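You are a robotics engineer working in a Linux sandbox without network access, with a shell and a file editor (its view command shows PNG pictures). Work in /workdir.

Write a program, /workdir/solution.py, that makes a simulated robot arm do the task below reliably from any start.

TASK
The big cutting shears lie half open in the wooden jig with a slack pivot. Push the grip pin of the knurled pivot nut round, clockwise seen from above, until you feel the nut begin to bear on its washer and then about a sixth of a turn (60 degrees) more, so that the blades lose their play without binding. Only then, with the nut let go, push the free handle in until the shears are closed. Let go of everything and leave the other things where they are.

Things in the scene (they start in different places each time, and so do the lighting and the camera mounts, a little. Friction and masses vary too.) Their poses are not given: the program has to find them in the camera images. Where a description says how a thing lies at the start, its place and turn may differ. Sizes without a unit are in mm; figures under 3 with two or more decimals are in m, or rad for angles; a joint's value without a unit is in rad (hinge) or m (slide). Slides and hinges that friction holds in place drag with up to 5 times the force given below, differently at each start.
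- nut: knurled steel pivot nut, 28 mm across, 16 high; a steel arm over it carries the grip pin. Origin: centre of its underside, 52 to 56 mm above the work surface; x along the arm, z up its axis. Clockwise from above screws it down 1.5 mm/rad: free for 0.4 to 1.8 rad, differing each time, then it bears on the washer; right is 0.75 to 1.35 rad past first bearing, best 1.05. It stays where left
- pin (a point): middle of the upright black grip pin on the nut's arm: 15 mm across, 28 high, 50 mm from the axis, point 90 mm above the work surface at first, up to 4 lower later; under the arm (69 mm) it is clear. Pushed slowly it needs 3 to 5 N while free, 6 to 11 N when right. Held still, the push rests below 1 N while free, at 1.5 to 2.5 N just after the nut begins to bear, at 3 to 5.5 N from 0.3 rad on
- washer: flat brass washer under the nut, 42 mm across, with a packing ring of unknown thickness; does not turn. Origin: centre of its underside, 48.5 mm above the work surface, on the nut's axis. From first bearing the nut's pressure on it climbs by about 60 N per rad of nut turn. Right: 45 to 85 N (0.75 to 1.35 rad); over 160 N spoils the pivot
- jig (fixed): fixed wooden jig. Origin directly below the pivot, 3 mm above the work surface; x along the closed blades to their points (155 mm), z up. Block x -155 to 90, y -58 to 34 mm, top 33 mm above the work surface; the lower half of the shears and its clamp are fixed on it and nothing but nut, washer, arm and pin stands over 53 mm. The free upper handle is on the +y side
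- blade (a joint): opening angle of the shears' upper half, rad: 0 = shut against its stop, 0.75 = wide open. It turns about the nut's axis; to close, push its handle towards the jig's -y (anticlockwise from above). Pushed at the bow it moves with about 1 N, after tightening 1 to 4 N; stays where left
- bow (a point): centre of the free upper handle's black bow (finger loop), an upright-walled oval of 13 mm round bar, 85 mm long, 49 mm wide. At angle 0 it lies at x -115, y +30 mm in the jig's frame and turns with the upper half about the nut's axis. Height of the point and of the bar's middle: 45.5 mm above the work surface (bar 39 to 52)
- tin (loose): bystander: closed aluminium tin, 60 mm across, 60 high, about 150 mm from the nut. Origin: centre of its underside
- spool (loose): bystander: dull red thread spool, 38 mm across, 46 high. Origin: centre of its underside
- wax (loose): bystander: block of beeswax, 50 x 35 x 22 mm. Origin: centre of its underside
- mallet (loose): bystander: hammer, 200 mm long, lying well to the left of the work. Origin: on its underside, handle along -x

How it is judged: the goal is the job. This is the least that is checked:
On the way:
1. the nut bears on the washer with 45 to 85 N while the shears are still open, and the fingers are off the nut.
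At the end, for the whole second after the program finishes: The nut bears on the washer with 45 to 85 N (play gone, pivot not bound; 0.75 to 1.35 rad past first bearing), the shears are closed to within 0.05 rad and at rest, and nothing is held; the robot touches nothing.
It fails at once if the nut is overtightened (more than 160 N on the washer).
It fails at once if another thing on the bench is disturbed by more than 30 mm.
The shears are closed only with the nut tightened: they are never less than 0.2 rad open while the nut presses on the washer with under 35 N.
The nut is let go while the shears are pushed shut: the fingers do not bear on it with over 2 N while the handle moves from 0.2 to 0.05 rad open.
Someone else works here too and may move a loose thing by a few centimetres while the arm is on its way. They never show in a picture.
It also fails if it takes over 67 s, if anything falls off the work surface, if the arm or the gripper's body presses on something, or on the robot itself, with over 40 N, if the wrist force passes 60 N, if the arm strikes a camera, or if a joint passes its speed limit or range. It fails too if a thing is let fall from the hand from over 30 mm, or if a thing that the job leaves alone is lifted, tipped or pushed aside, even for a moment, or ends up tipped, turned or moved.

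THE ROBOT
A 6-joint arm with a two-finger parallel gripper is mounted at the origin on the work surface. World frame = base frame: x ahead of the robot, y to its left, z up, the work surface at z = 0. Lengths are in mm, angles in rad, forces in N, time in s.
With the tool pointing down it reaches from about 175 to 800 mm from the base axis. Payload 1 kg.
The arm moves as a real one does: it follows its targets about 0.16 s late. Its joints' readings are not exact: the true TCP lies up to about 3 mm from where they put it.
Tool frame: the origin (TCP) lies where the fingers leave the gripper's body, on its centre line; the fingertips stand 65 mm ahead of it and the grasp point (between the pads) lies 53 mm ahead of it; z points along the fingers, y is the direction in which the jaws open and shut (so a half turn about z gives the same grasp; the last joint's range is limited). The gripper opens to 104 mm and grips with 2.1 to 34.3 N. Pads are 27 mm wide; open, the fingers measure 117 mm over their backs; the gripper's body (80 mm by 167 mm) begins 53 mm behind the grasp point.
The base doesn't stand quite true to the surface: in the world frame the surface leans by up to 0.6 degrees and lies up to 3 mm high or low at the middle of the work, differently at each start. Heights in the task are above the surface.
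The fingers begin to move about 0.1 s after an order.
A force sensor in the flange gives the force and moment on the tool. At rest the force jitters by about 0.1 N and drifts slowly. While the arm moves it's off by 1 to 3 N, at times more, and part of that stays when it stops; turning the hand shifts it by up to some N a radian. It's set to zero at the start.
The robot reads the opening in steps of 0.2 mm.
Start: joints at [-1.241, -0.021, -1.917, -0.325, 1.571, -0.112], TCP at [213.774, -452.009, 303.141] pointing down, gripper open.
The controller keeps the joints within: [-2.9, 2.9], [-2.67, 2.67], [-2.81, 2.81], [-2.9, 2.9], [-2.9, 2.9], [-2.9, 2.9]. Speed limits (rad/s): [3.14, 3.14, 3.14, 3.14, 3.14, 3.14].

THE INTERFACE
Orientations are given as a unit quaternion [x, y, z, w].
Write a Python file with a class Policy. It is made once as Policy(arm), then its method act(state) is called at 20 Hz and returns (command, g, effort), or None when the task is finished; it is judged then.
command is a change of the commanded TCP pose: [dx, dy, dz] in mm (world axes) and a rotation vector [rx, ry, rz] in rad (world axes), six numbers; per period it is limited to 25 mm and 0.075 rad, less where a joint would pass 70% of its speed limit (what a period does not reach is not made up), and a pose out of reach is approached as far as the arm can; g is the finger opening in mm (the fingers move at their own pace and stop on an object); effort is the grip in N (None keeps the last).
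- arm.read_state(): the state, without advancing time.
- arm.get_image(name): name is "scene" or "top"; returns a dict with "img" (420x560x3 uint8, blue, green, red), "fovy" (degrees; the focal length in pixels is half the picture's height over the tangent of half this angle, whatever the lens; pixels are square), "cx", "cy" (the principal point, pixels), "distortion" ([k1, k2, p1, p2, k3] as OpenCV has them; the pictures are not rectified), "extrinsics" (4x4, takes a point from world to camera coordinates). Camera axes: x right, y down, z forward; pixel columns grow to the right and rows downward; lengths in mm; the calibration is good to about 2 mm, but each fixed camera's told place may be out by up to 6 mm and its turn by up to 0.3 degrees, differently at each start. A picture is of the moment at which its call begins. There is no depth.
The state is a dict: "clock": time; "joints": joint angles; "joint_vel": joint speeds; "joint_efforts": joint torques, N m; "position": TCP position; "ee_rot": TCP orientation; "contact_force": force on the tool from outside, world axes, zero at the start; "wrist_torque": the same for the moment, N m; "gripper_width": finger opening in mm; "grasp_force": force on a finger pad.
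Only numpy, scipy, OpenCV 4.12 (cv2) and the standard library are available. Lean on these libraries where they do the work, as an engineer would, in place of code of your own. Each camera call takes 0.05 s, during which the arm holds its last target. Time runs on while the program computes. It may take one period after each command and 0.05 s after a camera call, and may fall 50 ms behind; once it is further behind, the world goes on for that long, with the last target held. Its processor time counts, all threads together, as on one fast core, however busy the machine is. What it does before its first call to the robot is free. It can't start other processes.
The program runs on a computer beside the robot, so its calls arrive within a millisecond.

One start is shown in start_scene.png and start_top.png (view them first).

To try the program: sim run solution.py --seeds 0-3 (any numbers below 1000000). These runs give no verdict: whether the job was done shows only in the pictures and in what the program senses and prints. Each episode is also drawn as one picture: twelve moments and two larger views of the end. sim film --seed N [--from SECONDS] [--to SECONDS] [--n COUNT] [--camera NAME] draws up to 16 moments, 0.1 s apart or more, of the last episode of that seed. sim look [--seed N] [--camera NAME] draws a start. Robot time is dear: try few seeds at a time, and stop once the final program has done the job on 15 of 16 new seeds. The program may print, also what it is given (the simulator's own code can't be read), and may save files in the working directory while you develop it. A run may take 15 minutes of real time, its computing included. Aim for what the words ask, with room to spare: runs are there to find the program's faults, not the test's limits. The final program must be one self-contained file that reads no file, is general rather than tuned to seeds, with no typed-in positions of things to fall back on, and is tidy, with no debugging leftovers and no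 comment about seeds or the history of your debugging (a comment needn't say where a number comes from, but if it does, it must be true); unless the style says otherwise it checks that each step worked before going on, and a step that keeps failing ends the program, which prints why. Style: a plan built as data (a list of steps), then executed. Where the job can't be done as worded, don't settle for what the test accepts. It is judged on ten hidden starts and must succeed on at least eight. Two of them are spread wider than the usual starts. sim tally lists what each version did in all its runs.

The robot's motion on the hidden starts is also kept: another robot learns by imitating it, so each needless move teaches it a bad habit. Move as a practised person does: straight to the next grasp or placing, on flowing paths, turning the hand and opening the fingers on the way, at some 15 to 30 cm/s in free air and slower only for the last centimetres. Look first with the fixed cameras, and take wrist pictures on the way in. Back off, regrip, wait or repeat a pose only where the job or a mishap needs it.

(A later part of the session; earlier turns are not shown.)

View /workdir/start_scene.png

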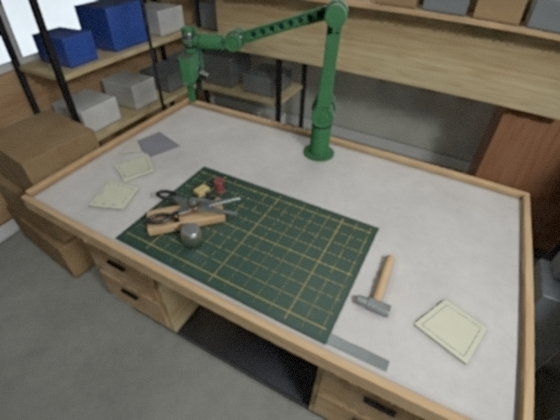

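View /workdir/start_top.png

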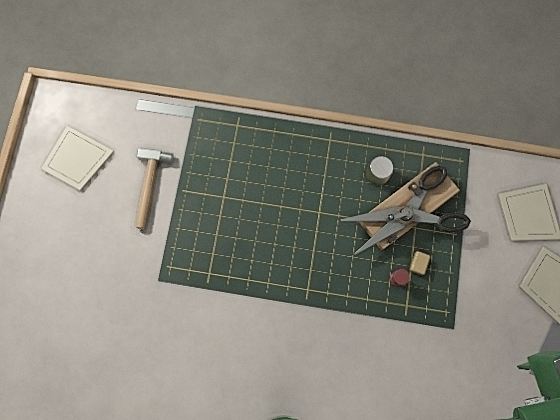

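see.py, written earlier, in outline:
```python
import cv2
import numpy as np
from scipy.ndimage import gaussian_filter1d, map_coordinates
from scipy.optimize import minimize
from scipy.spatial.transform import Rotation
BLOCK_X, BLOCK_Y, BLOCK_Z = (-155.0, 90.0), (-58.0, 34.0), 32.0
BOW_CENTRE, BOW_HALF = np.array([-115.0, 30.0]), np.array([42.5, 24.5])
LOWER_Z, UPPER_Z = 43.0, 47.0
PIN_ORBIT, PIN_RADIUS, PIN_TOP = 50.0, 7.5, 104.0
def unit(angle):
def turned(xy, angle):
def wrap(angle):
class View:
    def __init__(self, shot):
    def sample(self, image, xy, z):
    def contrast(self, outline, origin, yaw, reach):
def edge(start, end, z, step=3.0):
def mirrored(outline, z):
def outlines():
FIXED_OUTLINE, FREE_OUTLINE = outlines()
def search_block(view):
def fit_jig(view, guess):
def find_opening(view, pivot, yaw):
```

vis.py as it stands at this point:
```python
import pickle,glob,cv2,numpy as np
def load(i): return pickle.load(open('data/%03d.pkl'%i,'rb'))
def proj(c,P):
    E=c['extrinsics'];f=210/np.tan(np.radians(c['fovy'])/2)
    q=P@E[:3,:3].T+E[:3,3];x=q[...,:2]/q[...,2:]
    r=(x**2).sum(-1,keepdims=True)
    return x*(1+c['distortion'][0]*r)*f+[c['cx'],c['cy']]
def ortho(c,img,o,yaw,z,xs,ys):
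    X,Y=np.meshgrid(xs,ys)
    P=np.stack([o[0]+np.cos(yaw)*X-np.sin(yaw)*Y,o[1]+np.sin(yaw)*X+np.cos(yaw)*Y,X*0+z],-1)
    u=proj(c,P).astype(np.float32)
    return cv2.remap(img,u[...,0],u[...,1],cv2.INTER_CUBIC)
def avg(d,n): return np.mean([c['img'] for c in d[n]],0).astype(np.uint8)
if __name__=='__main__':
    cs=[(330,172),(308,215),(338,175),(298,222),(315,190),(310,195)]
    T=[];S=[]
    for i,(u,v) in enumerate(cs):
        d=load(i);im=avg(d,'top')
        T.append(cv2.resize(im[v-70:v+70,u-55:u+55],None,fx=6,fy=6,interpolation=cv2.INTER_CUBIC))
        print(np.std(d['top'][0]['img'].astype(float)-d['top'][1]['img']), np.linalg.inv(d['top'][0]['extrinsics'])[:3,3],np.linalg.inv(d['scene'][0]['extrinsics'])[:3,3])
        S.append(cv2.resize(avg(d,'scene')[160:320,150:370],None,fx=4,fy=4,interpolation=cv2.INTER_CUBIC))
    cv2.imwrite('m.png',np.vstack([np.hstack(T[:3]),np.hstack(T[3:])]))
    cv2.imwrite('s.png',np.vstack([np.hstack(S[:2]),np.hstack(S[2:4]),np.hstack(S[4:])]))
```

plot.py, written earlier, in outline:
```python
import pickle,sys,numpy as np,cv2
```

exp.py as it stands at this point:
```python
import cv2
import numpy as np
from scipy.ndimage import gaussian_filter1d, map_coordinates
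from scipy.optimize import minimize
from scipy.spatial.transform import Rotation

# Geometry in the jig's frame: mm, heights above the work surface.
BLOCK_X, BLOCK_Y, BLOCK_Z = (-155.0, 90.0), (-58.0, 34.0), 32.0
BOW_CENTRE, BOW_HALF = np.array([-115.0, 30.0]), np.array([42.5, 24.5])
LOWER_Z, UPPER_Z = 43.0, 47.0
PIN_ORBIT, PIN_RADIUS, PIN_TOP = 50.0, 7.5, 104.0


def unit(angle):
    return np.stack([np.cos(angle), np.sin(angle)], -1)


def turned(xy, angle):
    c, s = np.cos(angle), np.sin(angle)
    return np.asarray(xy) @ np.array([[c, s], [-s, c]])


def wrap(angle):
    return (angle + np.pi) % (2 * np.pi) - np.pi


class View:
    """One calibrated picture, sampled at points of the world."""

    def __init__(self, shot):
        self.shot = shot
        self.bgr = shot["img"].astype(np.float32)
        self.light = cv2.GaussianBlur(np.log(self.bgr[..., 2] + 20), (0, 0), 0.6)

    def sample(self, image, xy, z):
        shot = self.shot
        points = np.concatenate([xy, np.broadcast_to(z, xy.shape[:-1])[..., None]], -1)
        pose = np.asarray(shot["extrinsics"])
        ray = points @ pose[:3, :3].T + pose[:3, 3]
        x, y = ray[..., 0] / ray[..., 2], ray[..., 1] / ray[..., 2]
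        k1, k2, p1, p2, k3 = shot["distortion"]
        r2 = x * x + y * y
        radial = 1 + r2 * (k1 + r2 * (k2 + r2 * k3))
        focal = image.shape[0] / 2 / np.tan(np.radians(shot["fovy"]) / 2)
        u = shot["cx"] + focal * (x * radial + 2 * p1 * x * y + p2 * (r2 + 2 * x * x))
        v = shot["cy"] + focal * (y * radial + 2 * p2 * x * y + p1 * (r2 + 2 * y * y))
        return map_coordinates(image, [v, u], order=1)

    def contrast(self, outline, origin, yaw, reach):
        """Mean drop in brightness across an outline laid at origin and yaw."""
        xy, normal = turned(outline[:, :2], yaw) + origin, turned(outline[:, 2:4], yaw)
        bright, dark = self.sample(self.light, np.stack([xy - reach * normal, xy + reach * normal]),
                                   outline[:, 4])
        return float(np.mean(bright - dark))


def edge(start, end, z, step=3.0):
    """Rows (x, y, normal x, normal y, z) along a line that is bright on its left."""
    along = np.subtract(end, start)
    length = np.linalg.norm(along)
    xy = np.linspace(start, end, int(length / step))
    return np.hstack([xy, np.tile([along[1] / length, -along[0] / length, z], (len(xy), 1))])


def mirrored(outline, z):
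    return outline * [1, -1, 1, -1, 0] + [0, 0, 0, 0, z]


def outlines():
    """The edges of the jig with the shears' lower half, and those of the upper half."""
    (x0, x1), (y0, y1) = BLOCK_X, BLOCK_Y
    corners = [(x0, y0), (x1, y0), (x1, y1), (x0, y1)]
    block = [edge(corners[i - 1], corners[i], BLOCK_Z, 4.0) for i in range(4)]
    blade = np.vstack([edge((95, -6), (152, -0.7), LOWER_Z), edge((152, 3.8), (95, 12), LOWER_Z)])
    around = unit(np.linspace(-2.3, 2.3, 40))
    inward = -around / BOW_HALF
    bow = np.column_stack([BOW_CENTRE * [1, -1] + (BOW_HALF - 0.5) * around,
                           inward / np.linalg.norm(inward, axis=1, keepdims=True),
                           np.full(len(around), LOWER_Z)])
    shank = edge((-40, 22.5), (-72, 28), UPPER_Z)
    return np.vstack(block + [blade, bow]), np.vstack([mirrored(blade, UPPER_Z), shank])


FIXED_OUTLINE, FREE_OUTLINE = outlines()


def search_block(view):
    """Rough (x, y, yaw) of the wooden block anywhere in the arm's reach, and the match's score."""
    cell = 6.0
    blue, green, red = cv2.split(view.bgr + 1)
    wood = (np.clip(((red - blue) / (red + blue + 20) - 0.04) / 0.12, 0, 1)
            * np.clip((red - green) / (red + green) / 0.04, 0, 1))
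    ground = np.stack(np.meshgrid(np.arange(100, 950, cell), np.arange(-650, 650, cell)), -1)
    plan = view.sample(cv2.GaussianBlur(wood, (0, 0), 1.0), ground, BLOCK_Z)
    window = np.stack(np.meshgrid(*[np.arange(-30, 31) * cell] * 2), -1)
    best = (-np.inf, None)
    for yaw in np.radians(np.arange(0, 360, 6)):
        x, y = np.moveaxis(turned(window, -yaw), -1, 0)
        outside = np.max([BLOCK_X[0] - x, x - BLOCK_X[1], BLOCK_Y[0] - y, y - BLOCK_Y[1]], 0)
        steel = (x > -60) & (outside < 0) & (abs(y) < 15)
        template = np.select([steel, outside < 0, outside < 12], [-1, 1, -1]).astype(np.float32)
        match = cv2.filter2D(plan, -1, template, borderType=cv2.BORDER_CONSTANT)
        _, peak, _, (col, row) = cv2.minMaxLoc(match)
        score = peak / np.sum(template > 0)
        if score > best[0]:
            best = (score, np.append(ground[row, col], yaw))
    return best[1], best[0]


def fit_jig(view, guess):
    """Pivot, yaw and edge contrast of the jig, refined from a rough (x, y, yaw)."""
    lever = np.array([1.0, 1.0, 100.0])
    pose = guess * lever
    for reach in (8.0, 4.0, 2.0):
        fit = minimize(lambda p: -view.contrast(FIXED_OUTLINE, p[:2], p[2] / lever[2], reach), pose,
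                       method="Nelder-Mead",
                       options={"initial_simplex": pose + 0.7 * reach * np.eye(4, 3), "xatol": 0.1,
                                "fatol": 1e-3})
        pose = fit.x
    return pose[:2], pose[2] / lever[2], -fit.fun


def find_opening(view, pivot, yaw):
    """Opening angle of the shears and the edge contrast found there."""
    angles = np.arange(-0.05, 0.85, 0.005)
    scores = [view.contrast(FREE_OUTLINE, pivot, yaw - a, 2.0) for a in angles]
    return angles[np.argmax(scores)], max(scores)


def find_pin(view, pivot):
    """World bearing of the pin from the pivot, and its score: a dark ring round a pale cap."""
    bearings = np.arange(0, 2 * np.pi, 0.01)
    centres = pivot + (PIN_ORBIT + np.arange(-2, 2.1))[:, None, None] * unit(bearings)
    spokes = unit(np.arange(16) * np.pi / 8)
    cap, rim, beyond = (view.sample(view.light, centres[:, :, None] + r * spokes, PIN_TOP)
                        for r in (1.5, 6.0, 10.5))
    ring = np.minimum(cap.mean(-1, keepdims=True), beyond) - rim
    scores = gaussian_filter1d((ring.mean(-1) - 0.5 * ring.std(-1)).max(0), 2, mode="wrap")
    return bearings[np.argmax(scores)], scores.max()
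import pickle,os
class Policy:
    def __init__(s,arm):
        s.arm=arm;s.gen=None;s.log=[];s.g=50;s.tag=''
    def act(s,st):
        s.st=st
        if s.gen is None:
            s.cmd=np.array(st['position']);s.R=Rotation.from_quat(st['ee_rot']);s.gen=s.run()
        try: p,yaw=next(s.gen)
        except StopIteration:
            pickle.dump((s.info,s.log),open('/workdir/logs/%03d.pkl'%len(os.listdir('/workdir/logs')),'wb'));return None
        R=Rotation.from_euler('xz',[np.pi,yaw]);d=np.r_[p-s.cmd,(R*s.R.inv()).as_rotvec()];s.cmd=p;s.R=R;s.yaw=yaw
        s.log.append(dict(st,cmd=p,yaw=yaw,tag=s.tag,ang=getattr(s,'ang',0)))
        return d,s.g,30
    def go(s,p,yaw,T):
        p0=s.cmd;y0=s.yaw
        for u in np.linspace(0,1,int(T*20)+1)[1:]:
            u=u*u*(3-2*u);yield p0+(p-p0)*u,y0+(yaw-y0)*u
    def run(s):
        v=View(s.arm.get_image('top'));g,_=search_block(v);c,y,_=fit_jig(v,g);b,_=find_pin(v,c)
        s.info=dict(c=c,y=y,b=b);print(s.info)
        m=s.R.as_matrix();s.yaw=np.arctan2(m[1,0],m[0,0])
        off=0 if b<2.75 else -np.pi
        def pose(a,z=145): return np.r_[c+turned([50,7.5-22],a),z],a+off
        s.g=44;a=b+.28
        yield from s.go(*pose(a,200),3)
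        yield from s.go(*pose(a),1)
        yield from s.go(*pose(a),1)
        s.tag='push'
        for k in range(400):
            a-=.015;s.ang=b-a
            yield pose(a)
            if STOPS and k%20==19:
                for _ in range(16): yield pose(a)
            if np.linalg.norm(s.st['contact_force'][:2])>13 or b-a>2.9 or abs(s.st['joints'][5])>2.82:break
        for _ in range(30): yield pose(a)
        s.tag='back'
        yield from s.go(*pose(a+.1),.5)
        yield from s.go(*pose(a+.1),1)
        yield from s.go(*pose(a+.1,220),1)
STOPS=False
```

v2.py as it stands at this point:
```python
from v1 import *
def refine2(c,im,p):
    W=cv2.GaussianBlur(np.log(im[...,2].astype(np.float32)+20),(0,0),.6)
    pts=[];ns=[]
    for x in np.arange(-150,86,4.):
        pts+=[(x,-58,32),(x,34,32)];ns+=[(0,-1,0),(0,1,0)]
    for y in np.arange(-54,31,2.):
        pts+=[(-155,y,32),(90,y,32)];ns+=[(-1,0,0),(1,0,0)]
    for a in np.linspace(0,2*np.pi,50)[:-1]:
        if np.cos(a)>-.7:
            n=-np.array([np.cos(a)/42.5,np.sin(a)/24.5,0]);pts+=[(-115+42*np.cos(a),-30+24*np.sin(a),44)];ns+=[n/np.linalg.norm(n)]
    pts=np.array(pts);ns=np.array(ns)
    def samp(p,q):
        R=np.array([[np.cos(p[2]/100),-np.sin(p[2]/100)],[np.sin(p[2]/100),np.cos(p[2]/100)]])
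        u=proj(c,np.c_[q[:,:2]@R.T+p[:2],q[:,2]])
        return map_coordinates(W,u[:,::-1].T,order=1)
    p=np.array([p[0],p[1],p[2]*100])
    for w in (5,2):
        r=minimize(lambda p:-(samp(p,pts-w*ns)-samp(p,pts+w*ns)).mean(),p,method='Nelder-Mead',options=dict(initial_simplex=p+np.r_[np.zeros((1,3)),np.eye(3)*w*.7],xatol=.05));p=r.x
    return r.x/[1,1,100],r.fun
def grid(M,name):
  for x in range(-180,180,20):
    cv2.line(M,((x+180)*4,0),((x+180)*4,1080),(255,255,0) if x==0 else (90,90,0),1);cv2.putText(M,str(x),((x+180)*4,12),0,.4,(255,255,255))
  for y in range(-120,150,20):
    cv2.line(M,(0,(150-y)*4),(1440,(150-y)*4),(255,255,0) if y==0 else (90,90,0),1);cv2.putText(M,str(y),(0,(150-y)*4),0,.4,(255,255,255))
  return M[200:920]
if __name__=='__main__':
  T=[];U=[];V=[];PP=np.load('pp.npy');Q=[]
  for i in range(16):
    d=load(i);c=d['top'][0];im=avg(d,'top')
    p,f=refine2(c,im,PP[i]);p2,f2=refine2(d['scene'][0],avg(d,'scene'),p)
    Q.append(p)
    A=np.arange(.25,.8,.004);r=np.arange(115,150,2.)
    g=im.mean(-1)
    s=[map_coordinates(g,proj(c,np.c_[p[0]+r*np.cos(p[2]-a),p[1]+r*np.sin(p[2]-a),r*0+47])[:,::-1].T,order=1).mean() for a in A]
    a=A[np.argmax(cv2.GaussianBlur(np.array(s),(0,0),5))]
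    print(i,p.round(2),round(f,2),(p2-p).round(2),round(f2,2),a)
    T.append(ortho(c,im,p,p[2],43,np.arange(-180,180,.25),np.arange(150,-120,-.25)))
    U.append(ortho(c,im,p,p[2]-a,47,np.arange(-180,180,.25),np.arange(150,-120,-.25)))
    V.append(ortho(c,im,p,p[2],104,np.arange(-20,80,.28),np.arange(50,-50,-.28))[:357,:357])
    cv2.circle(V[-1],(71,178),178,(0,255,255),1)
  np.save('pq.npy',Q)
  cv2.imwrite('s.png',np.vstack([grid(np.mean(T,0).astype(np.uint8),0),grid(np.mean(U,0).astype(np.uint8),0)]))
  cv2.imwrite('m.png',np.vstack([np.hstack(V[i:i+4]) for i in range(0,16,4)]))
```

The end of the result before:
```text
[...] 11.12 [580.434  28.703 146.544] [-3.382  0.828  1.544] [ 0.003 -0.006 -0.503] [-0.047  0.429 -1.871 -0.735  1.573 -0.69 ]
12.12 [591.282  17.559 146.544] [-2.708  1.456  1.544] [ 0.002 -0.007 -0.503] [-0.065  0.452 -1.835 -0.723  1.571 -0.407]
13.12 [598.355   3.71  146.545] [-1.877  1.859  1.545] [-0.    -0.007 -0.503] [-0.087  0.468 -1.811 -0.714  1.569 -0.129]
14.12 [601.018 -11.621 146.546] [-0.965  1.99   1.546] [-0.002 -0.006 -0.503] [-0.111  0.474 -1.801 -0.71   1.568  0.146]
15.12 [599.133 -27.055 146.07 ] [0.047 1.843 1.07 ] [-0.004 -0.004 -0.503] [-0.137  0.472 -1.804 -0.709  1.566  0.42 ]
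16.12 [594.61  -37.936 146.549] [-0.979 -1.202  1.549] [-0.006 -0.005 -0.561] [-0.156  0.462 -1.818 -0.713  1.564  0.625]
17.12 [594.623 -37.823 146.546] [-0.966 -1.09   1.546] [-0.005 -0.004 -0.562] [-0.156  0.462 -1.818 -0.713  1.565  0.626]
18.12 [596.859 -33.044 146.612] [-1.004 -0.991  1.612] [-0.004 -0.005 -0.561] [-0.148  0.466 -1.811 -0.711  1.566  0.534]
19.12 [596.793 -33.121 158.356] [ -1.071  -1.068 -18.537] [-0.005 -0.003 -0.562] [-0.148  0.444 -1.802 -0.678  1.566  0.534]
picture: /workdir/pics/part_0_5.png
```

```bash
cd /workdir; cat > t3.py <<'E'
from see import *
from vis import load,ortho
import glob
def matpos(c):
    xs=np.arange(200,850,1.);ys=np.arange(-420,420,1.)
    return ortho(c,cv2.GaussianBlur(c['img'],(0,0),.7),(0,0),0,2,xs,ys)
def matoff(c):
    o=matpos(c).astype(np.float32)[...,0]
    gx=np.median(np.gradient(o,axis=1)[250:600],0);gy=np.median(np.gradient(o,axis=0)[:,160:480],1)
    def pk(g,lo,hi):
        i=lo+np.argmax(g[lo:hi]);w=np.clip(g[i-4:i+5]-g[i]*.3,0,None);return (w*np.arange(i-4,i+5)).sum()/w.sum()
    return np.array([200+pk(-gx,60,200),200+pk(gx,480,560),-420+pk(-gy,20,200),-420+pk(gy,650,830)])
if __name__=='__main__':
  R=[]
  for i in range(16):
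    d=load(i);R.append(np.r_[matoff(d['top'][0]),matoff(d['scene'][0])])
  np.set_printoptions(precision=1,suppress=True,linewidth=200)
  R=np.array(R);print(R.mean(0));print(R-R.mean(0));print(R.std(0))
E
python3 t3.py
python3 - <<'E'
s=open('/workdir/exp.py').read()
s=s.replace("off=0 if b<2.75 else -np.pi","off=0 if b-np.arctan2(c[1],c[0])+.1<2.6 else -np.pi")
s=s.replace("yield from s.go(*pose(a,200),3)","""yield from s.go(*pose(a,200),4.5 if off==0 else 3)
        yield from s.go(*pose(a,200),.3)
        s.snap()""")
s=s.replace("        s.tag='push'","        s.snap();s.tag='push'")
s=s.replace("if np.linalg.norm(s.st['contact_force'][:2])>13","if s.st['grasp_force']>6")
s=s.replace("    def run(s):\n","    def snap(s):\n        s.info['snaps'].append((s.arm.read_state(),s.arm.get_image('top'),s.arm.get_image('scene')))\n    def run(s):\n")
s=s.replace("print(s.info)","print(s.info);s.info['snaps']=[];s.snap()")
s=s.replace("pose(a+.1)","pose(a+.35)").replace("pose(a+.1,220),1)","pose(a+.35,220),1);s.snap()")
open('/workdir/exp.py','w').write(s)
E
sim run exp.py --seeds 3-5; python3 plot.py 2 3 4
```

View /workdir/m.png

```text
[ 325.3  745.  -358.6  360.7  327.   742.5 -355.3  359.7]
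[[  4.4   5.5  -0.6   1.1 -15.6  -8.7  -7.3  -1.6]
 [ -4.5  -6.2  10.4   8.3   5.3   5.9   4.5   0.1]
 [  6.7   8.2  -0.2   0.8   6.1   0.9  12.7   3.7]
 [  0.4   1.4  -5.3  -5.3   6.5   1.8   0.7  -0.6]
 [ -4.5  -5.8  -2.2  -2.7 -12.6  -5.2 -10.4  -1.6]
 [ -1.5  -2.8   1.2  -1.6  -0.7   1.6  -2.7  -3.5]
 [ -0.8   0.2  -1.7  -2.1  -6.7  -5.5   0.6   1. ]
 [ -1.4  -1.   -5.   -2.6  -0.7   3.   -5.4  -1.3]
 [  6.7   5.9   0.3   0.5  -0.9  -0.4   3.6   2.6]
 [  0.5   0.4  -4.9  -4.    6.2   5.5  -3.6  -1.6]
 [ -0.4  -1.4  -0.5  -1.2  -0.6   2.    3.4   3.6]
 [ -7.   -7.7  -1.1  -2.5   0.3  -1.1  -6.3  -4.4]
 [  0.4   1.4   1.8   2.    5.2   1.1  -2.6   0.1]
 [  4.7   5.4   0.5   2.6  -2.   -2.2  -1.3   0.1]
 [ -2.4  -1.3   2.7   4.2   3.1  -0.1   2.7   2.8]
 [ -1.2  -2.    4.5   2.5   7.    1.4  11.4   0.6]]
[3.8 4.4 3.8 3.3 6.5 3.8 6.1 2.3]
seed 3: ran (21.73 s, 0.08 s of it while the program computed)
  peaks (forces smoothed over 0.04 s; joint_speed as a share of its limit): {'wrist_N': 7.32, 'joint_speed': 0.26}
  printed:
    {'c': array([484.99214722,  41.80682737]), 'y': np.float64(3.4702423816325414), 'b': np.float64(3.36)}
seed 4: ran (19.94 s, 0.09 s of it while the program computed)
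  peaks (forces smoothed over 0.04 s; joint_speed as a share of its limit): {'wrist_N': 11.6, 'joint_speed': 0.26}
  printed:
    {'c': array([5.75460542e+02, 1.16261175e-01]), 'y': np.float64(2.7821414854274007), 'b': np.float64(2.5300000000000002)}
seed 5: ran (20.47 s, 0.07 s of it while the program computed)
  peaks (forces smoothed over 0.04 s; joint_speed as a share of its limit): {'wrist_N': 13.03, 'joint_speed': 0.26}
  printed:
    {'c': array([549.95870547, -11.67147554]), 'y': np.float64(2.697999431767162), 'b': np.float64(2.68)}
seed 3 drawn, picture: /workdir/pics/film_21_3.png
seed 4 drawn, picture: /workdir/pics/film_21_4.png
seed 5 drawn, picture: /workdir/pics/film_21_5.png
3 run
```

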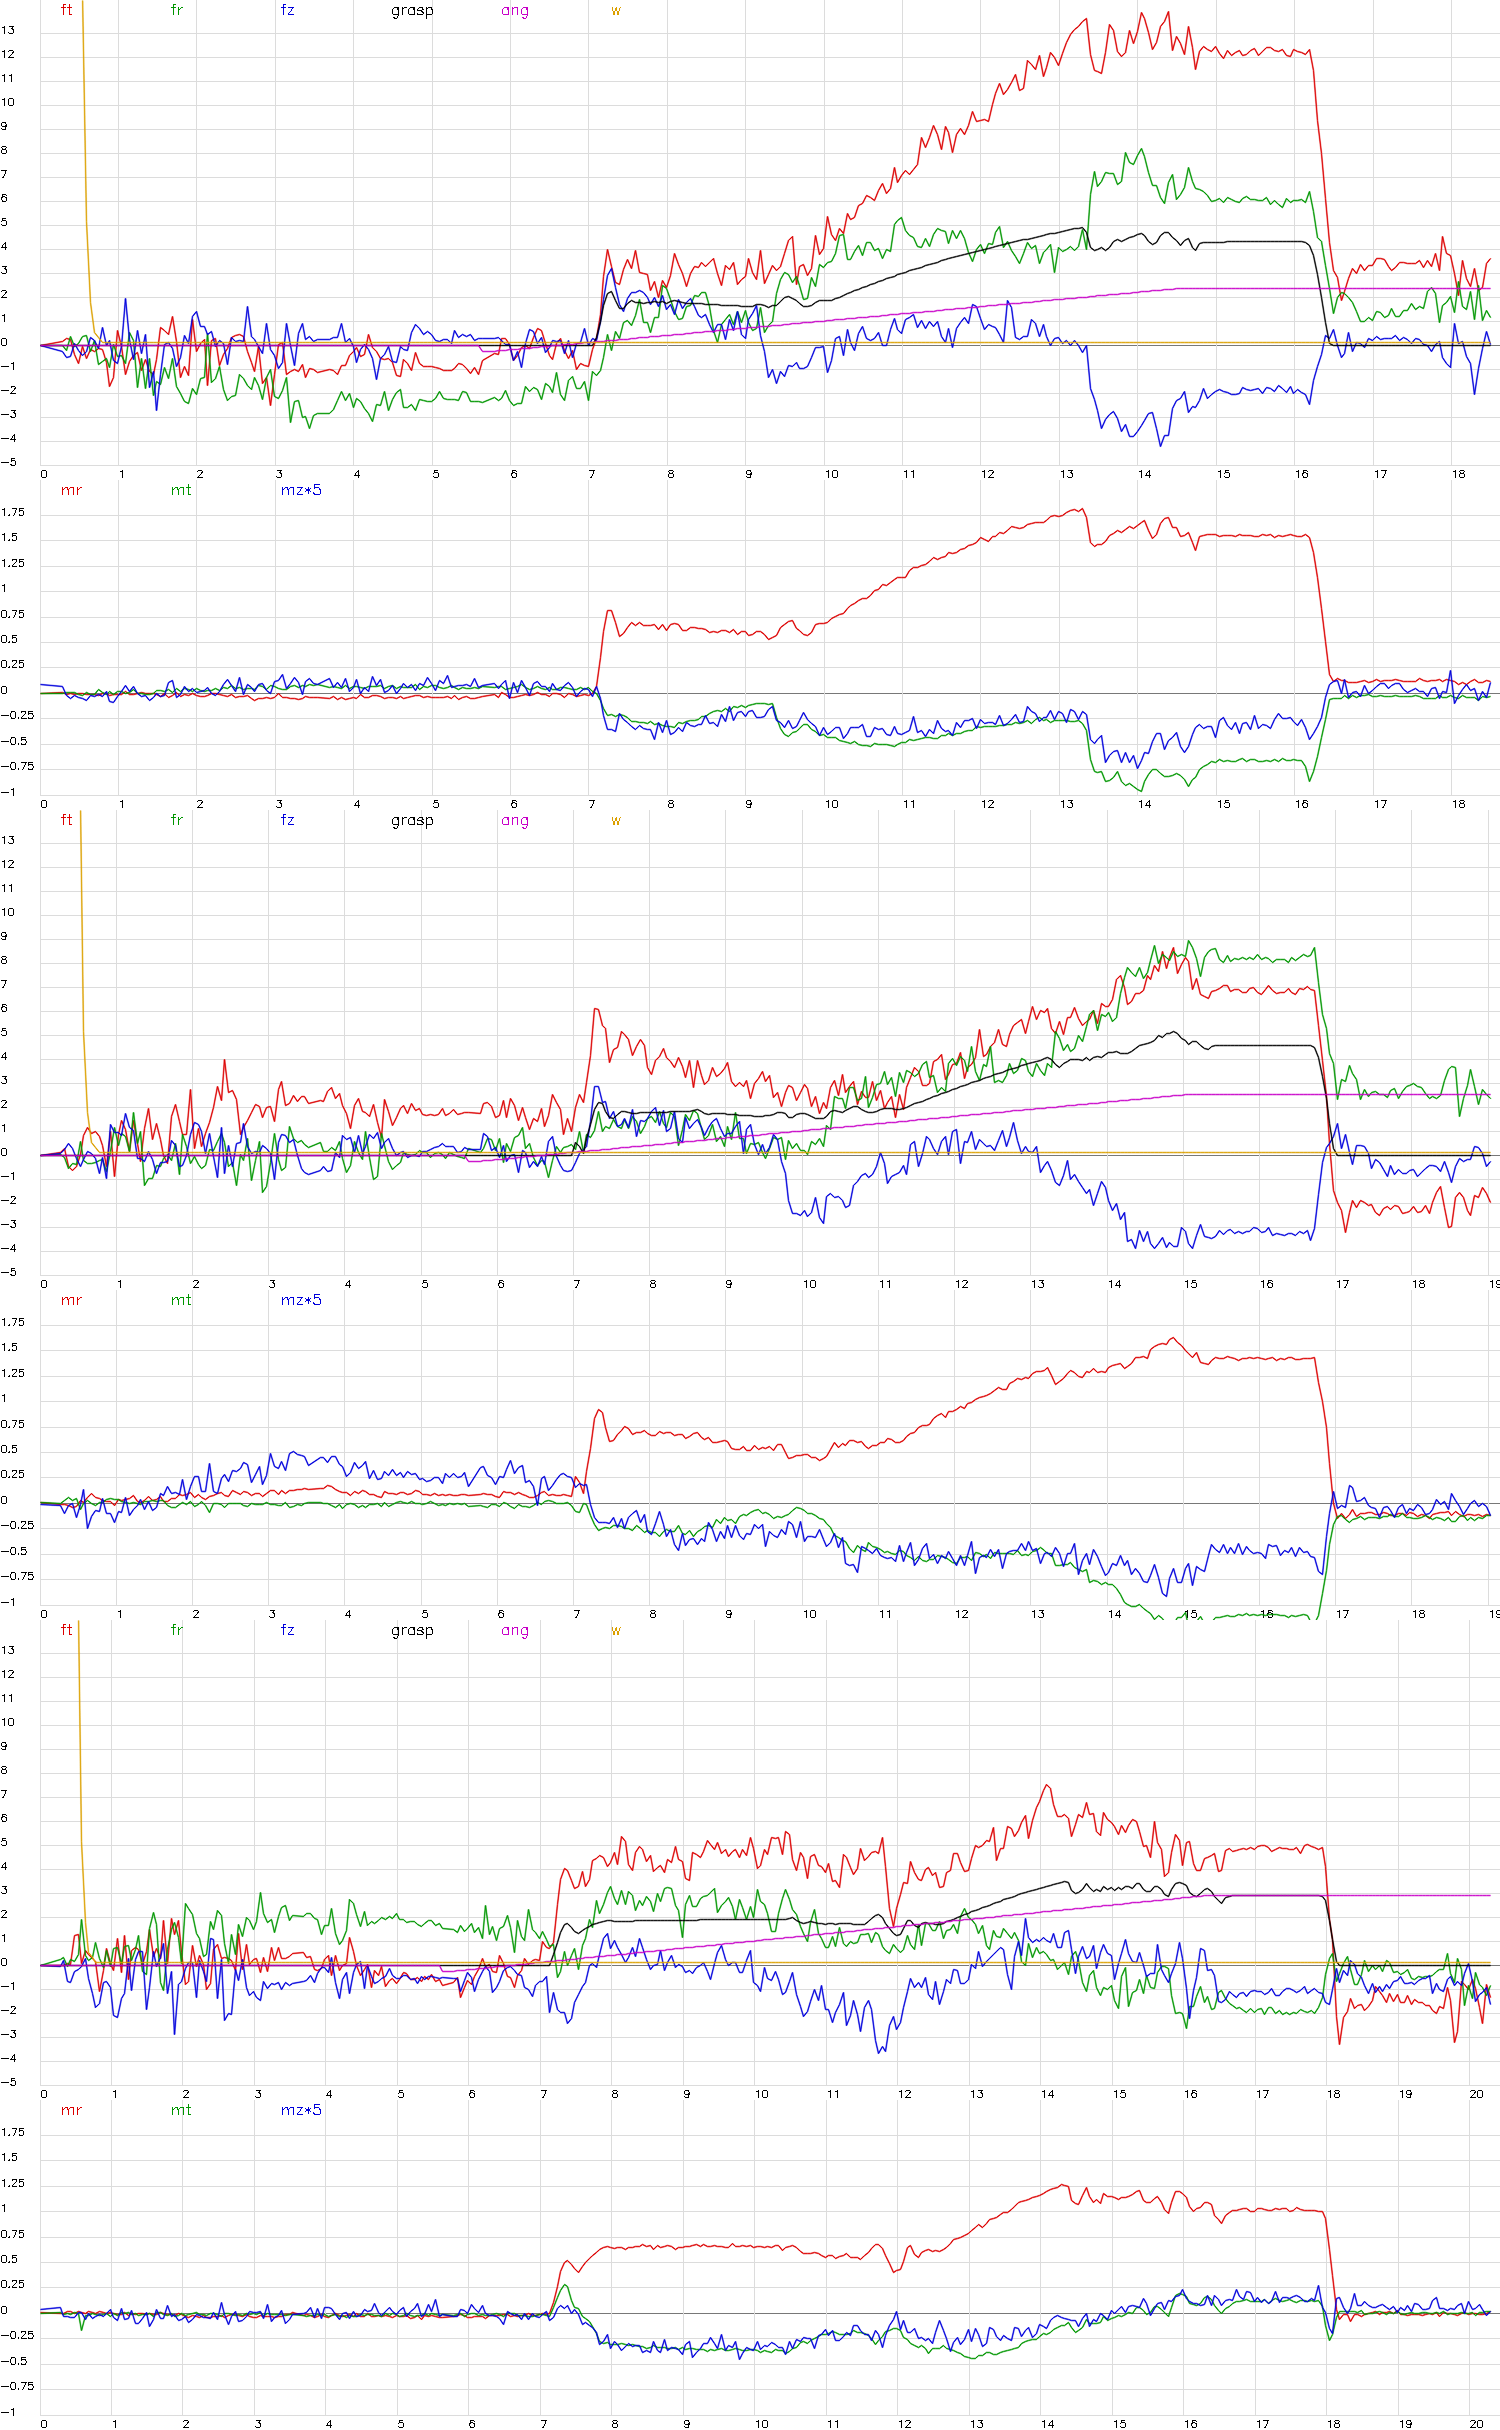

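```bash
cd /workdir; cat > t4.py <<'E'
from see import *
from vis import ortho
from plot import chart
import pickle,sys
T=[];C=[]
for n in (2,3,4):
    info,L=pickle.load(open('logs/%03d.pkl'%n,'rb'))
    row=[]
    for st,top,sc in info['snaps'][1:]:
        m=Rotation.from_quat(st['ee_rot']).as_matrix();yaw=np.arctan2(m[1,0],m[0,0]);p=st['position']
        o=ortho(top,top['img'],p,0,p[2]+75,np.arange(-130,130,.5),np.arange(130,-130,-.5))
        for sx in (-1,1):
          for sy in (-1,1):
            q=turned([sx*20,sy*83.5],yaw);cv2.circle(o,(int(260+2*q[0]),int(260-2*q[1])),2,(0,0,255))
        cv2.circle(o,(260,260),2,(0,0,255))
        row.append(o)
    T.append(np.hstack(row))
    L=[l for l in L if l['tag']=='push']
    P=[];
    for l in L:
        m=Rotation.from_quat(l['ee_rot']).as_matrix();a=info['b']-l['ang']
        tip=l['position']+55*m[:,2];n_=m[:2,1]*np.sign(m[:2,1]@unit(a+np.pi/2));n_/=np.linalg.norm(n_)
        d=(tip[:2]-info['c'])@n_+22-7.5
        an=np.arctan2(n_[1],n_[0])-np.pi/2;ap=an+np.arcsin(d/50)
        P.append([wrap(info['b']-ap-1.2)+1.2,l['grasp_force']*2,(tip[:2]-info['c'])@unit(an)-50*np.cos(ap-an),tip[2]-90,(ap-an)*10])
    P=np.array(P);v=np.gradient(P[:,0])*20
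    C.append(chart(P[:,0],[P[:,1],P[:,2],P[:,3],v*10,P[:,4]],['F','rad','z','v*10','mis*10'],-4,11,H=450,xstep=.1))
cv2.imwrite('s.png',np.vstack(T));cv2.imwrite('m.png',np.vstack(C))
E
python3 t4.py
```

View /workdir/m.png

View /workdir/s.png

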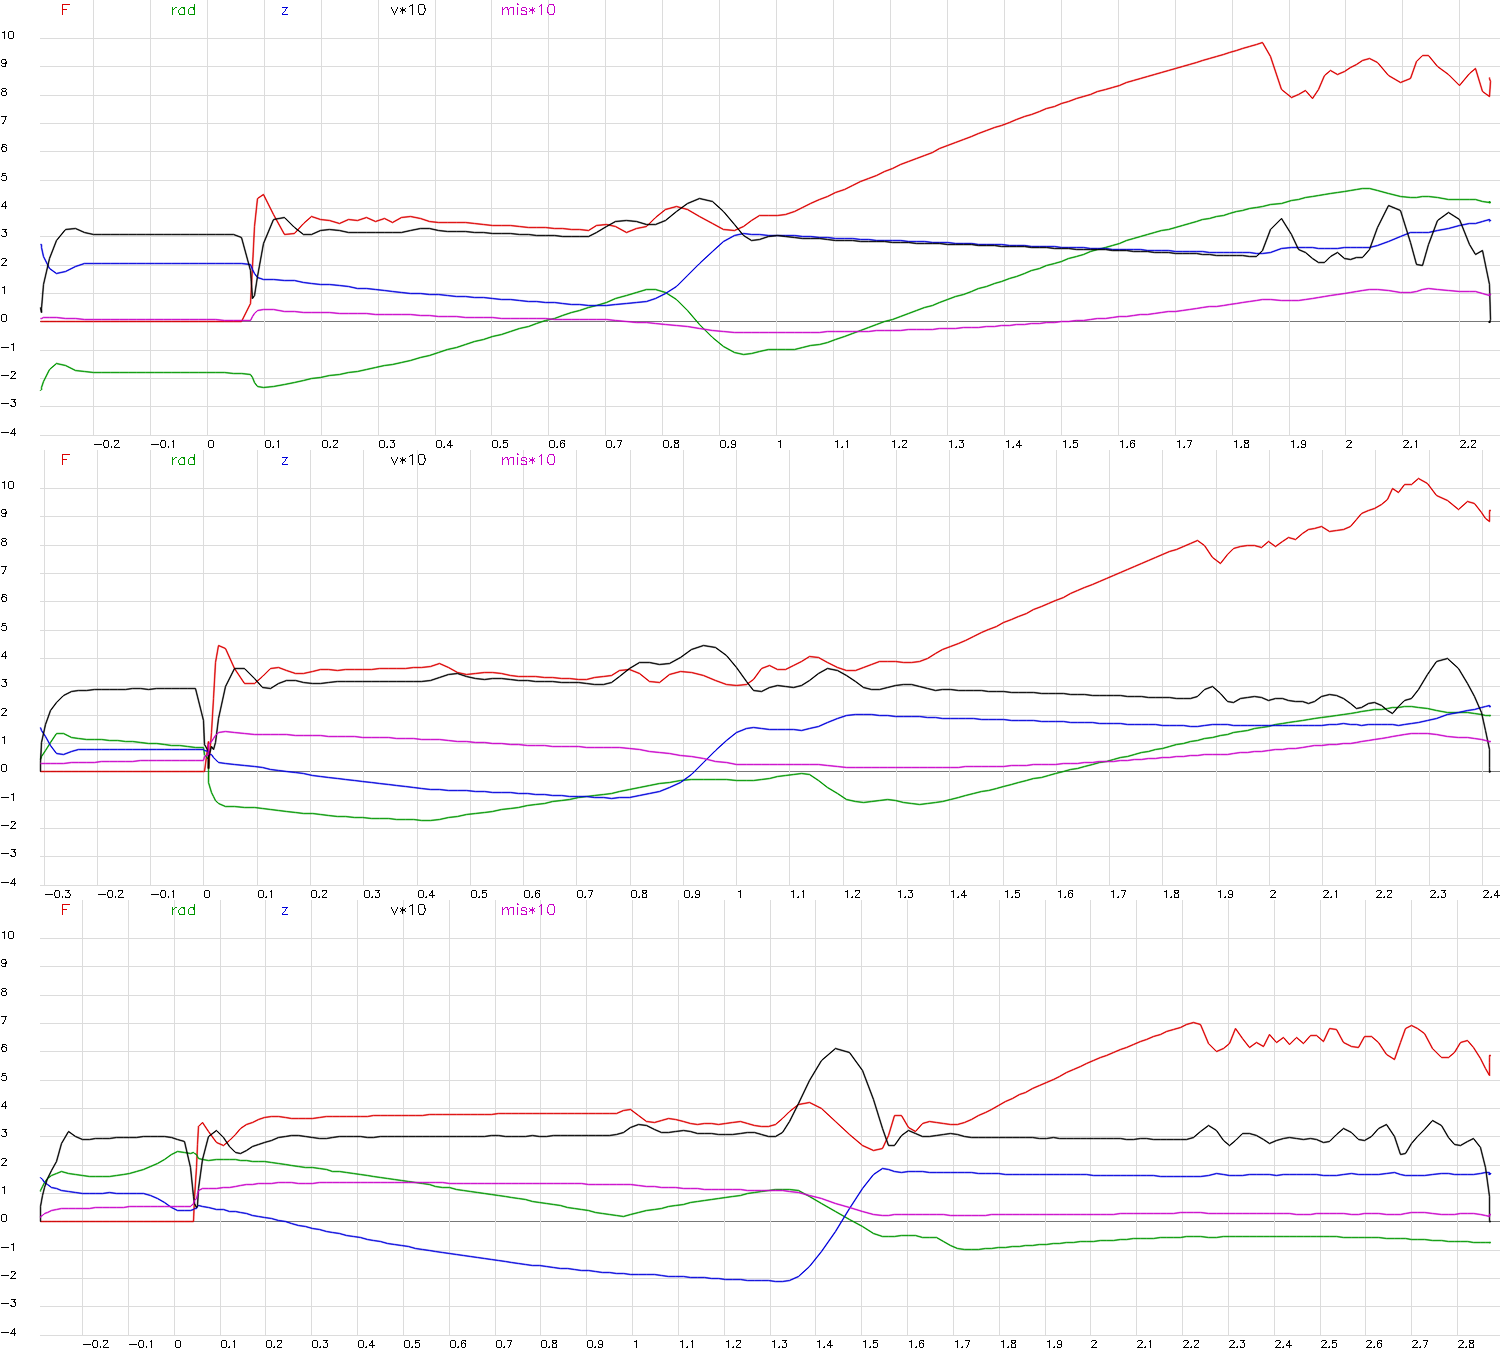

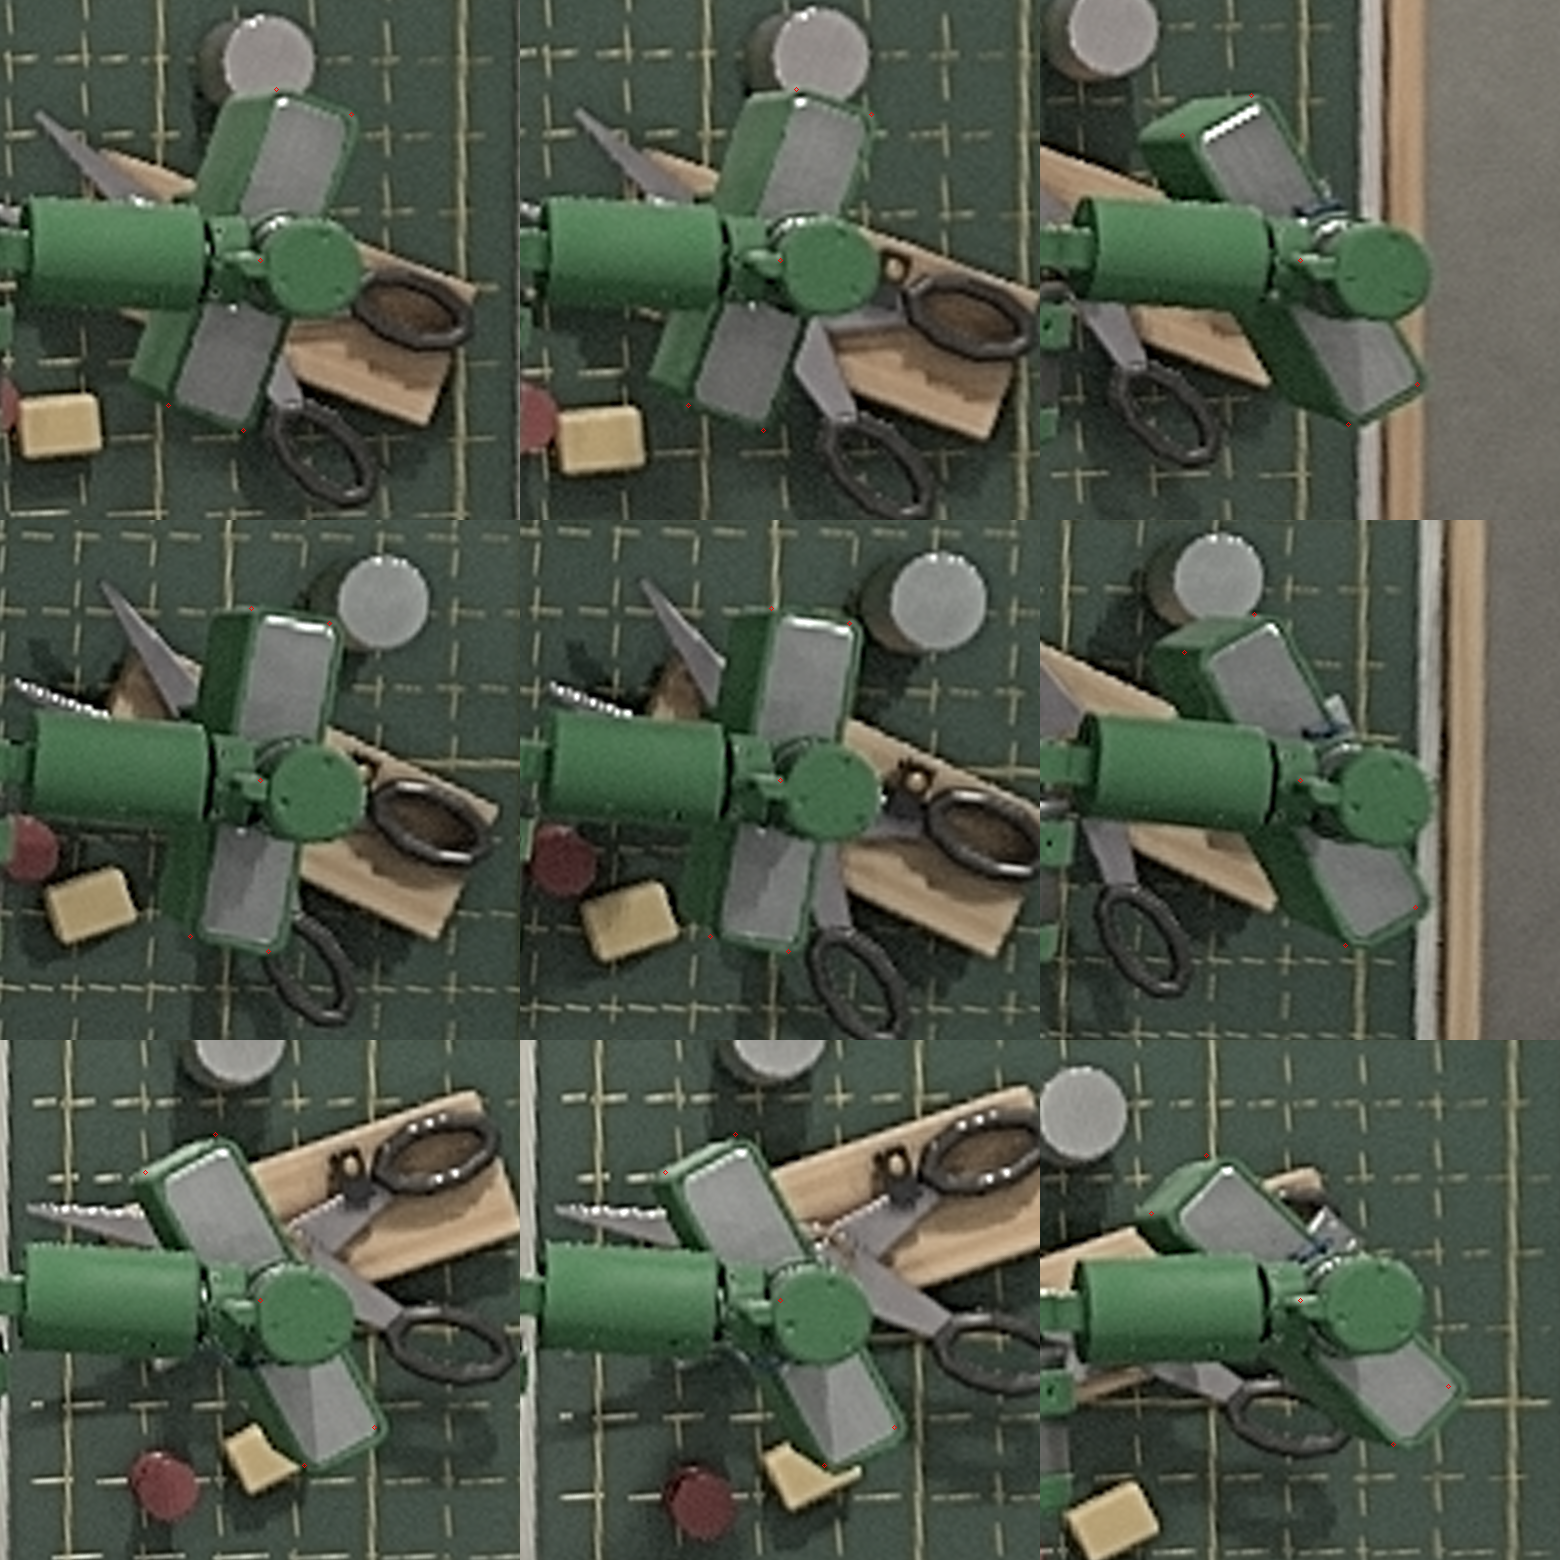

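```bash
cd /workdir; cat > t5.py <<'E'
from see import *
from t3 import matoff
import pickle
np.set_printoptions(precision=1,suppress=True,linewidth=200)
D=[]
for n in (2,3,4):
    info,L=pickle.load(open('logs/%03d.pkl'%n,'rb'))
    m=matoff(info['snaps'][0][1])-[325.3,745,-358.6,360.7]
    for st,top,sc in info['snaps'][1:]:
        v=View(top);v.light=cv2.GaussianBlur(np.log(np.minimum(v.bgr[...,2],140)+20),(0,0),.6)
        D.append((v,st,np.array([m[:2].mean(),m[2:].mean()])))
def score(v,st,off,h,hw,hl,reach=2):
    o=np.vstack([edge((hw,40),(hw,hl-3),0),edge((hw-3,hl),(3-hw,hl),0,1.5),edge((-hw,hl-3),(-hw,40),0)]);o=np.vstack([o,o*[-1,-1,-1,-1,1]])
    R=Rotation.from_quat(st['ee_rot']).as_matrix()
    P=np.c_[o[:,:2],np.full(len(o),-h)]@R.T+st['position'];N=o[:,2:4]@R[:2,:2].T
    return v.contrast(np.c_[P[:,:2],N,P[:,2]],off,0,reach)
def fit(v,st,*g):
    p=np.zeros(2)
    for r in (6,2):
        f=minimize(lambda p:-score(v,st,p,*g,r),p,method='Nelder-Mead',options=dict(initial_simplex=p+r*np.eye(3,2)));p=f.x
    return p,-f.fun
for h in (70,80,90,100):
    best=max(((np.mean([fit(v,st,h,hw,hl)[1] for v,st,m in D]),hw,hl) for hw in (16,17,18,19) for hl in (76,77,78,79,80,81)))
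    print(h,best)
    print(np.array([np.r_[fit(v,st,h,*best[1:])[0]-m,10*fit(v,st,h,*best[1:])[1]] for v,st,m in D]).T)
E
python3 t5.py
```

```text
70 (np.float64(0.35590508249070907), 19, 81)
[[ 7.5  6.9  9.2  7.   6.6  9.1  4.5 -0.5  8.1]
 [ 1.8  1.7  1.5 -0.2  0.1 -1.8  1.8  9.1  3.1]
 [ 3.7  3.7  3.6  3.7  3.8  3.   3.9  3.3  3.2]]
80 (np.float64(0.36674169037077164), 19, 80)
[[ 4.8  4.2  5.   4.5  4.1  5.7  2.4  2.   4.9]
 [ 2.4  2.1  1.9  0.8  1.  -0.6  2.5  2.3  3.2]
 [ 3.7  3.7  3.7  3.8  3.8  3.1  4.   3.9  3.3]]
90 (np.float64(0.36559270487891304), 19, 79)
[[ 2.   1.5  1.   2.   1.6  1.9  0.4 -4.3  1.7]
 [ 2.9  2.5  2.6  1.7  2.   0.4  3.2 10.5  3.3]
 [ 3.7  3.7  3.8  3.8  3.8  3.3  4.   3.5  3.3]]
100 (np.float64(0.35167985161145526), 19, 79)
[[-0.9 -1.2 -6.8 -0.8 -1.  -1.9 -5.7 -5.7 -1.2]
 [ 3.1  2.7  9.3  1.9  2.1  0.9 10.9 10.4  3.2]
 [ 3.7  3.8  2.1  3.9  4.   3.1  4.   3.6  3.4]]
```

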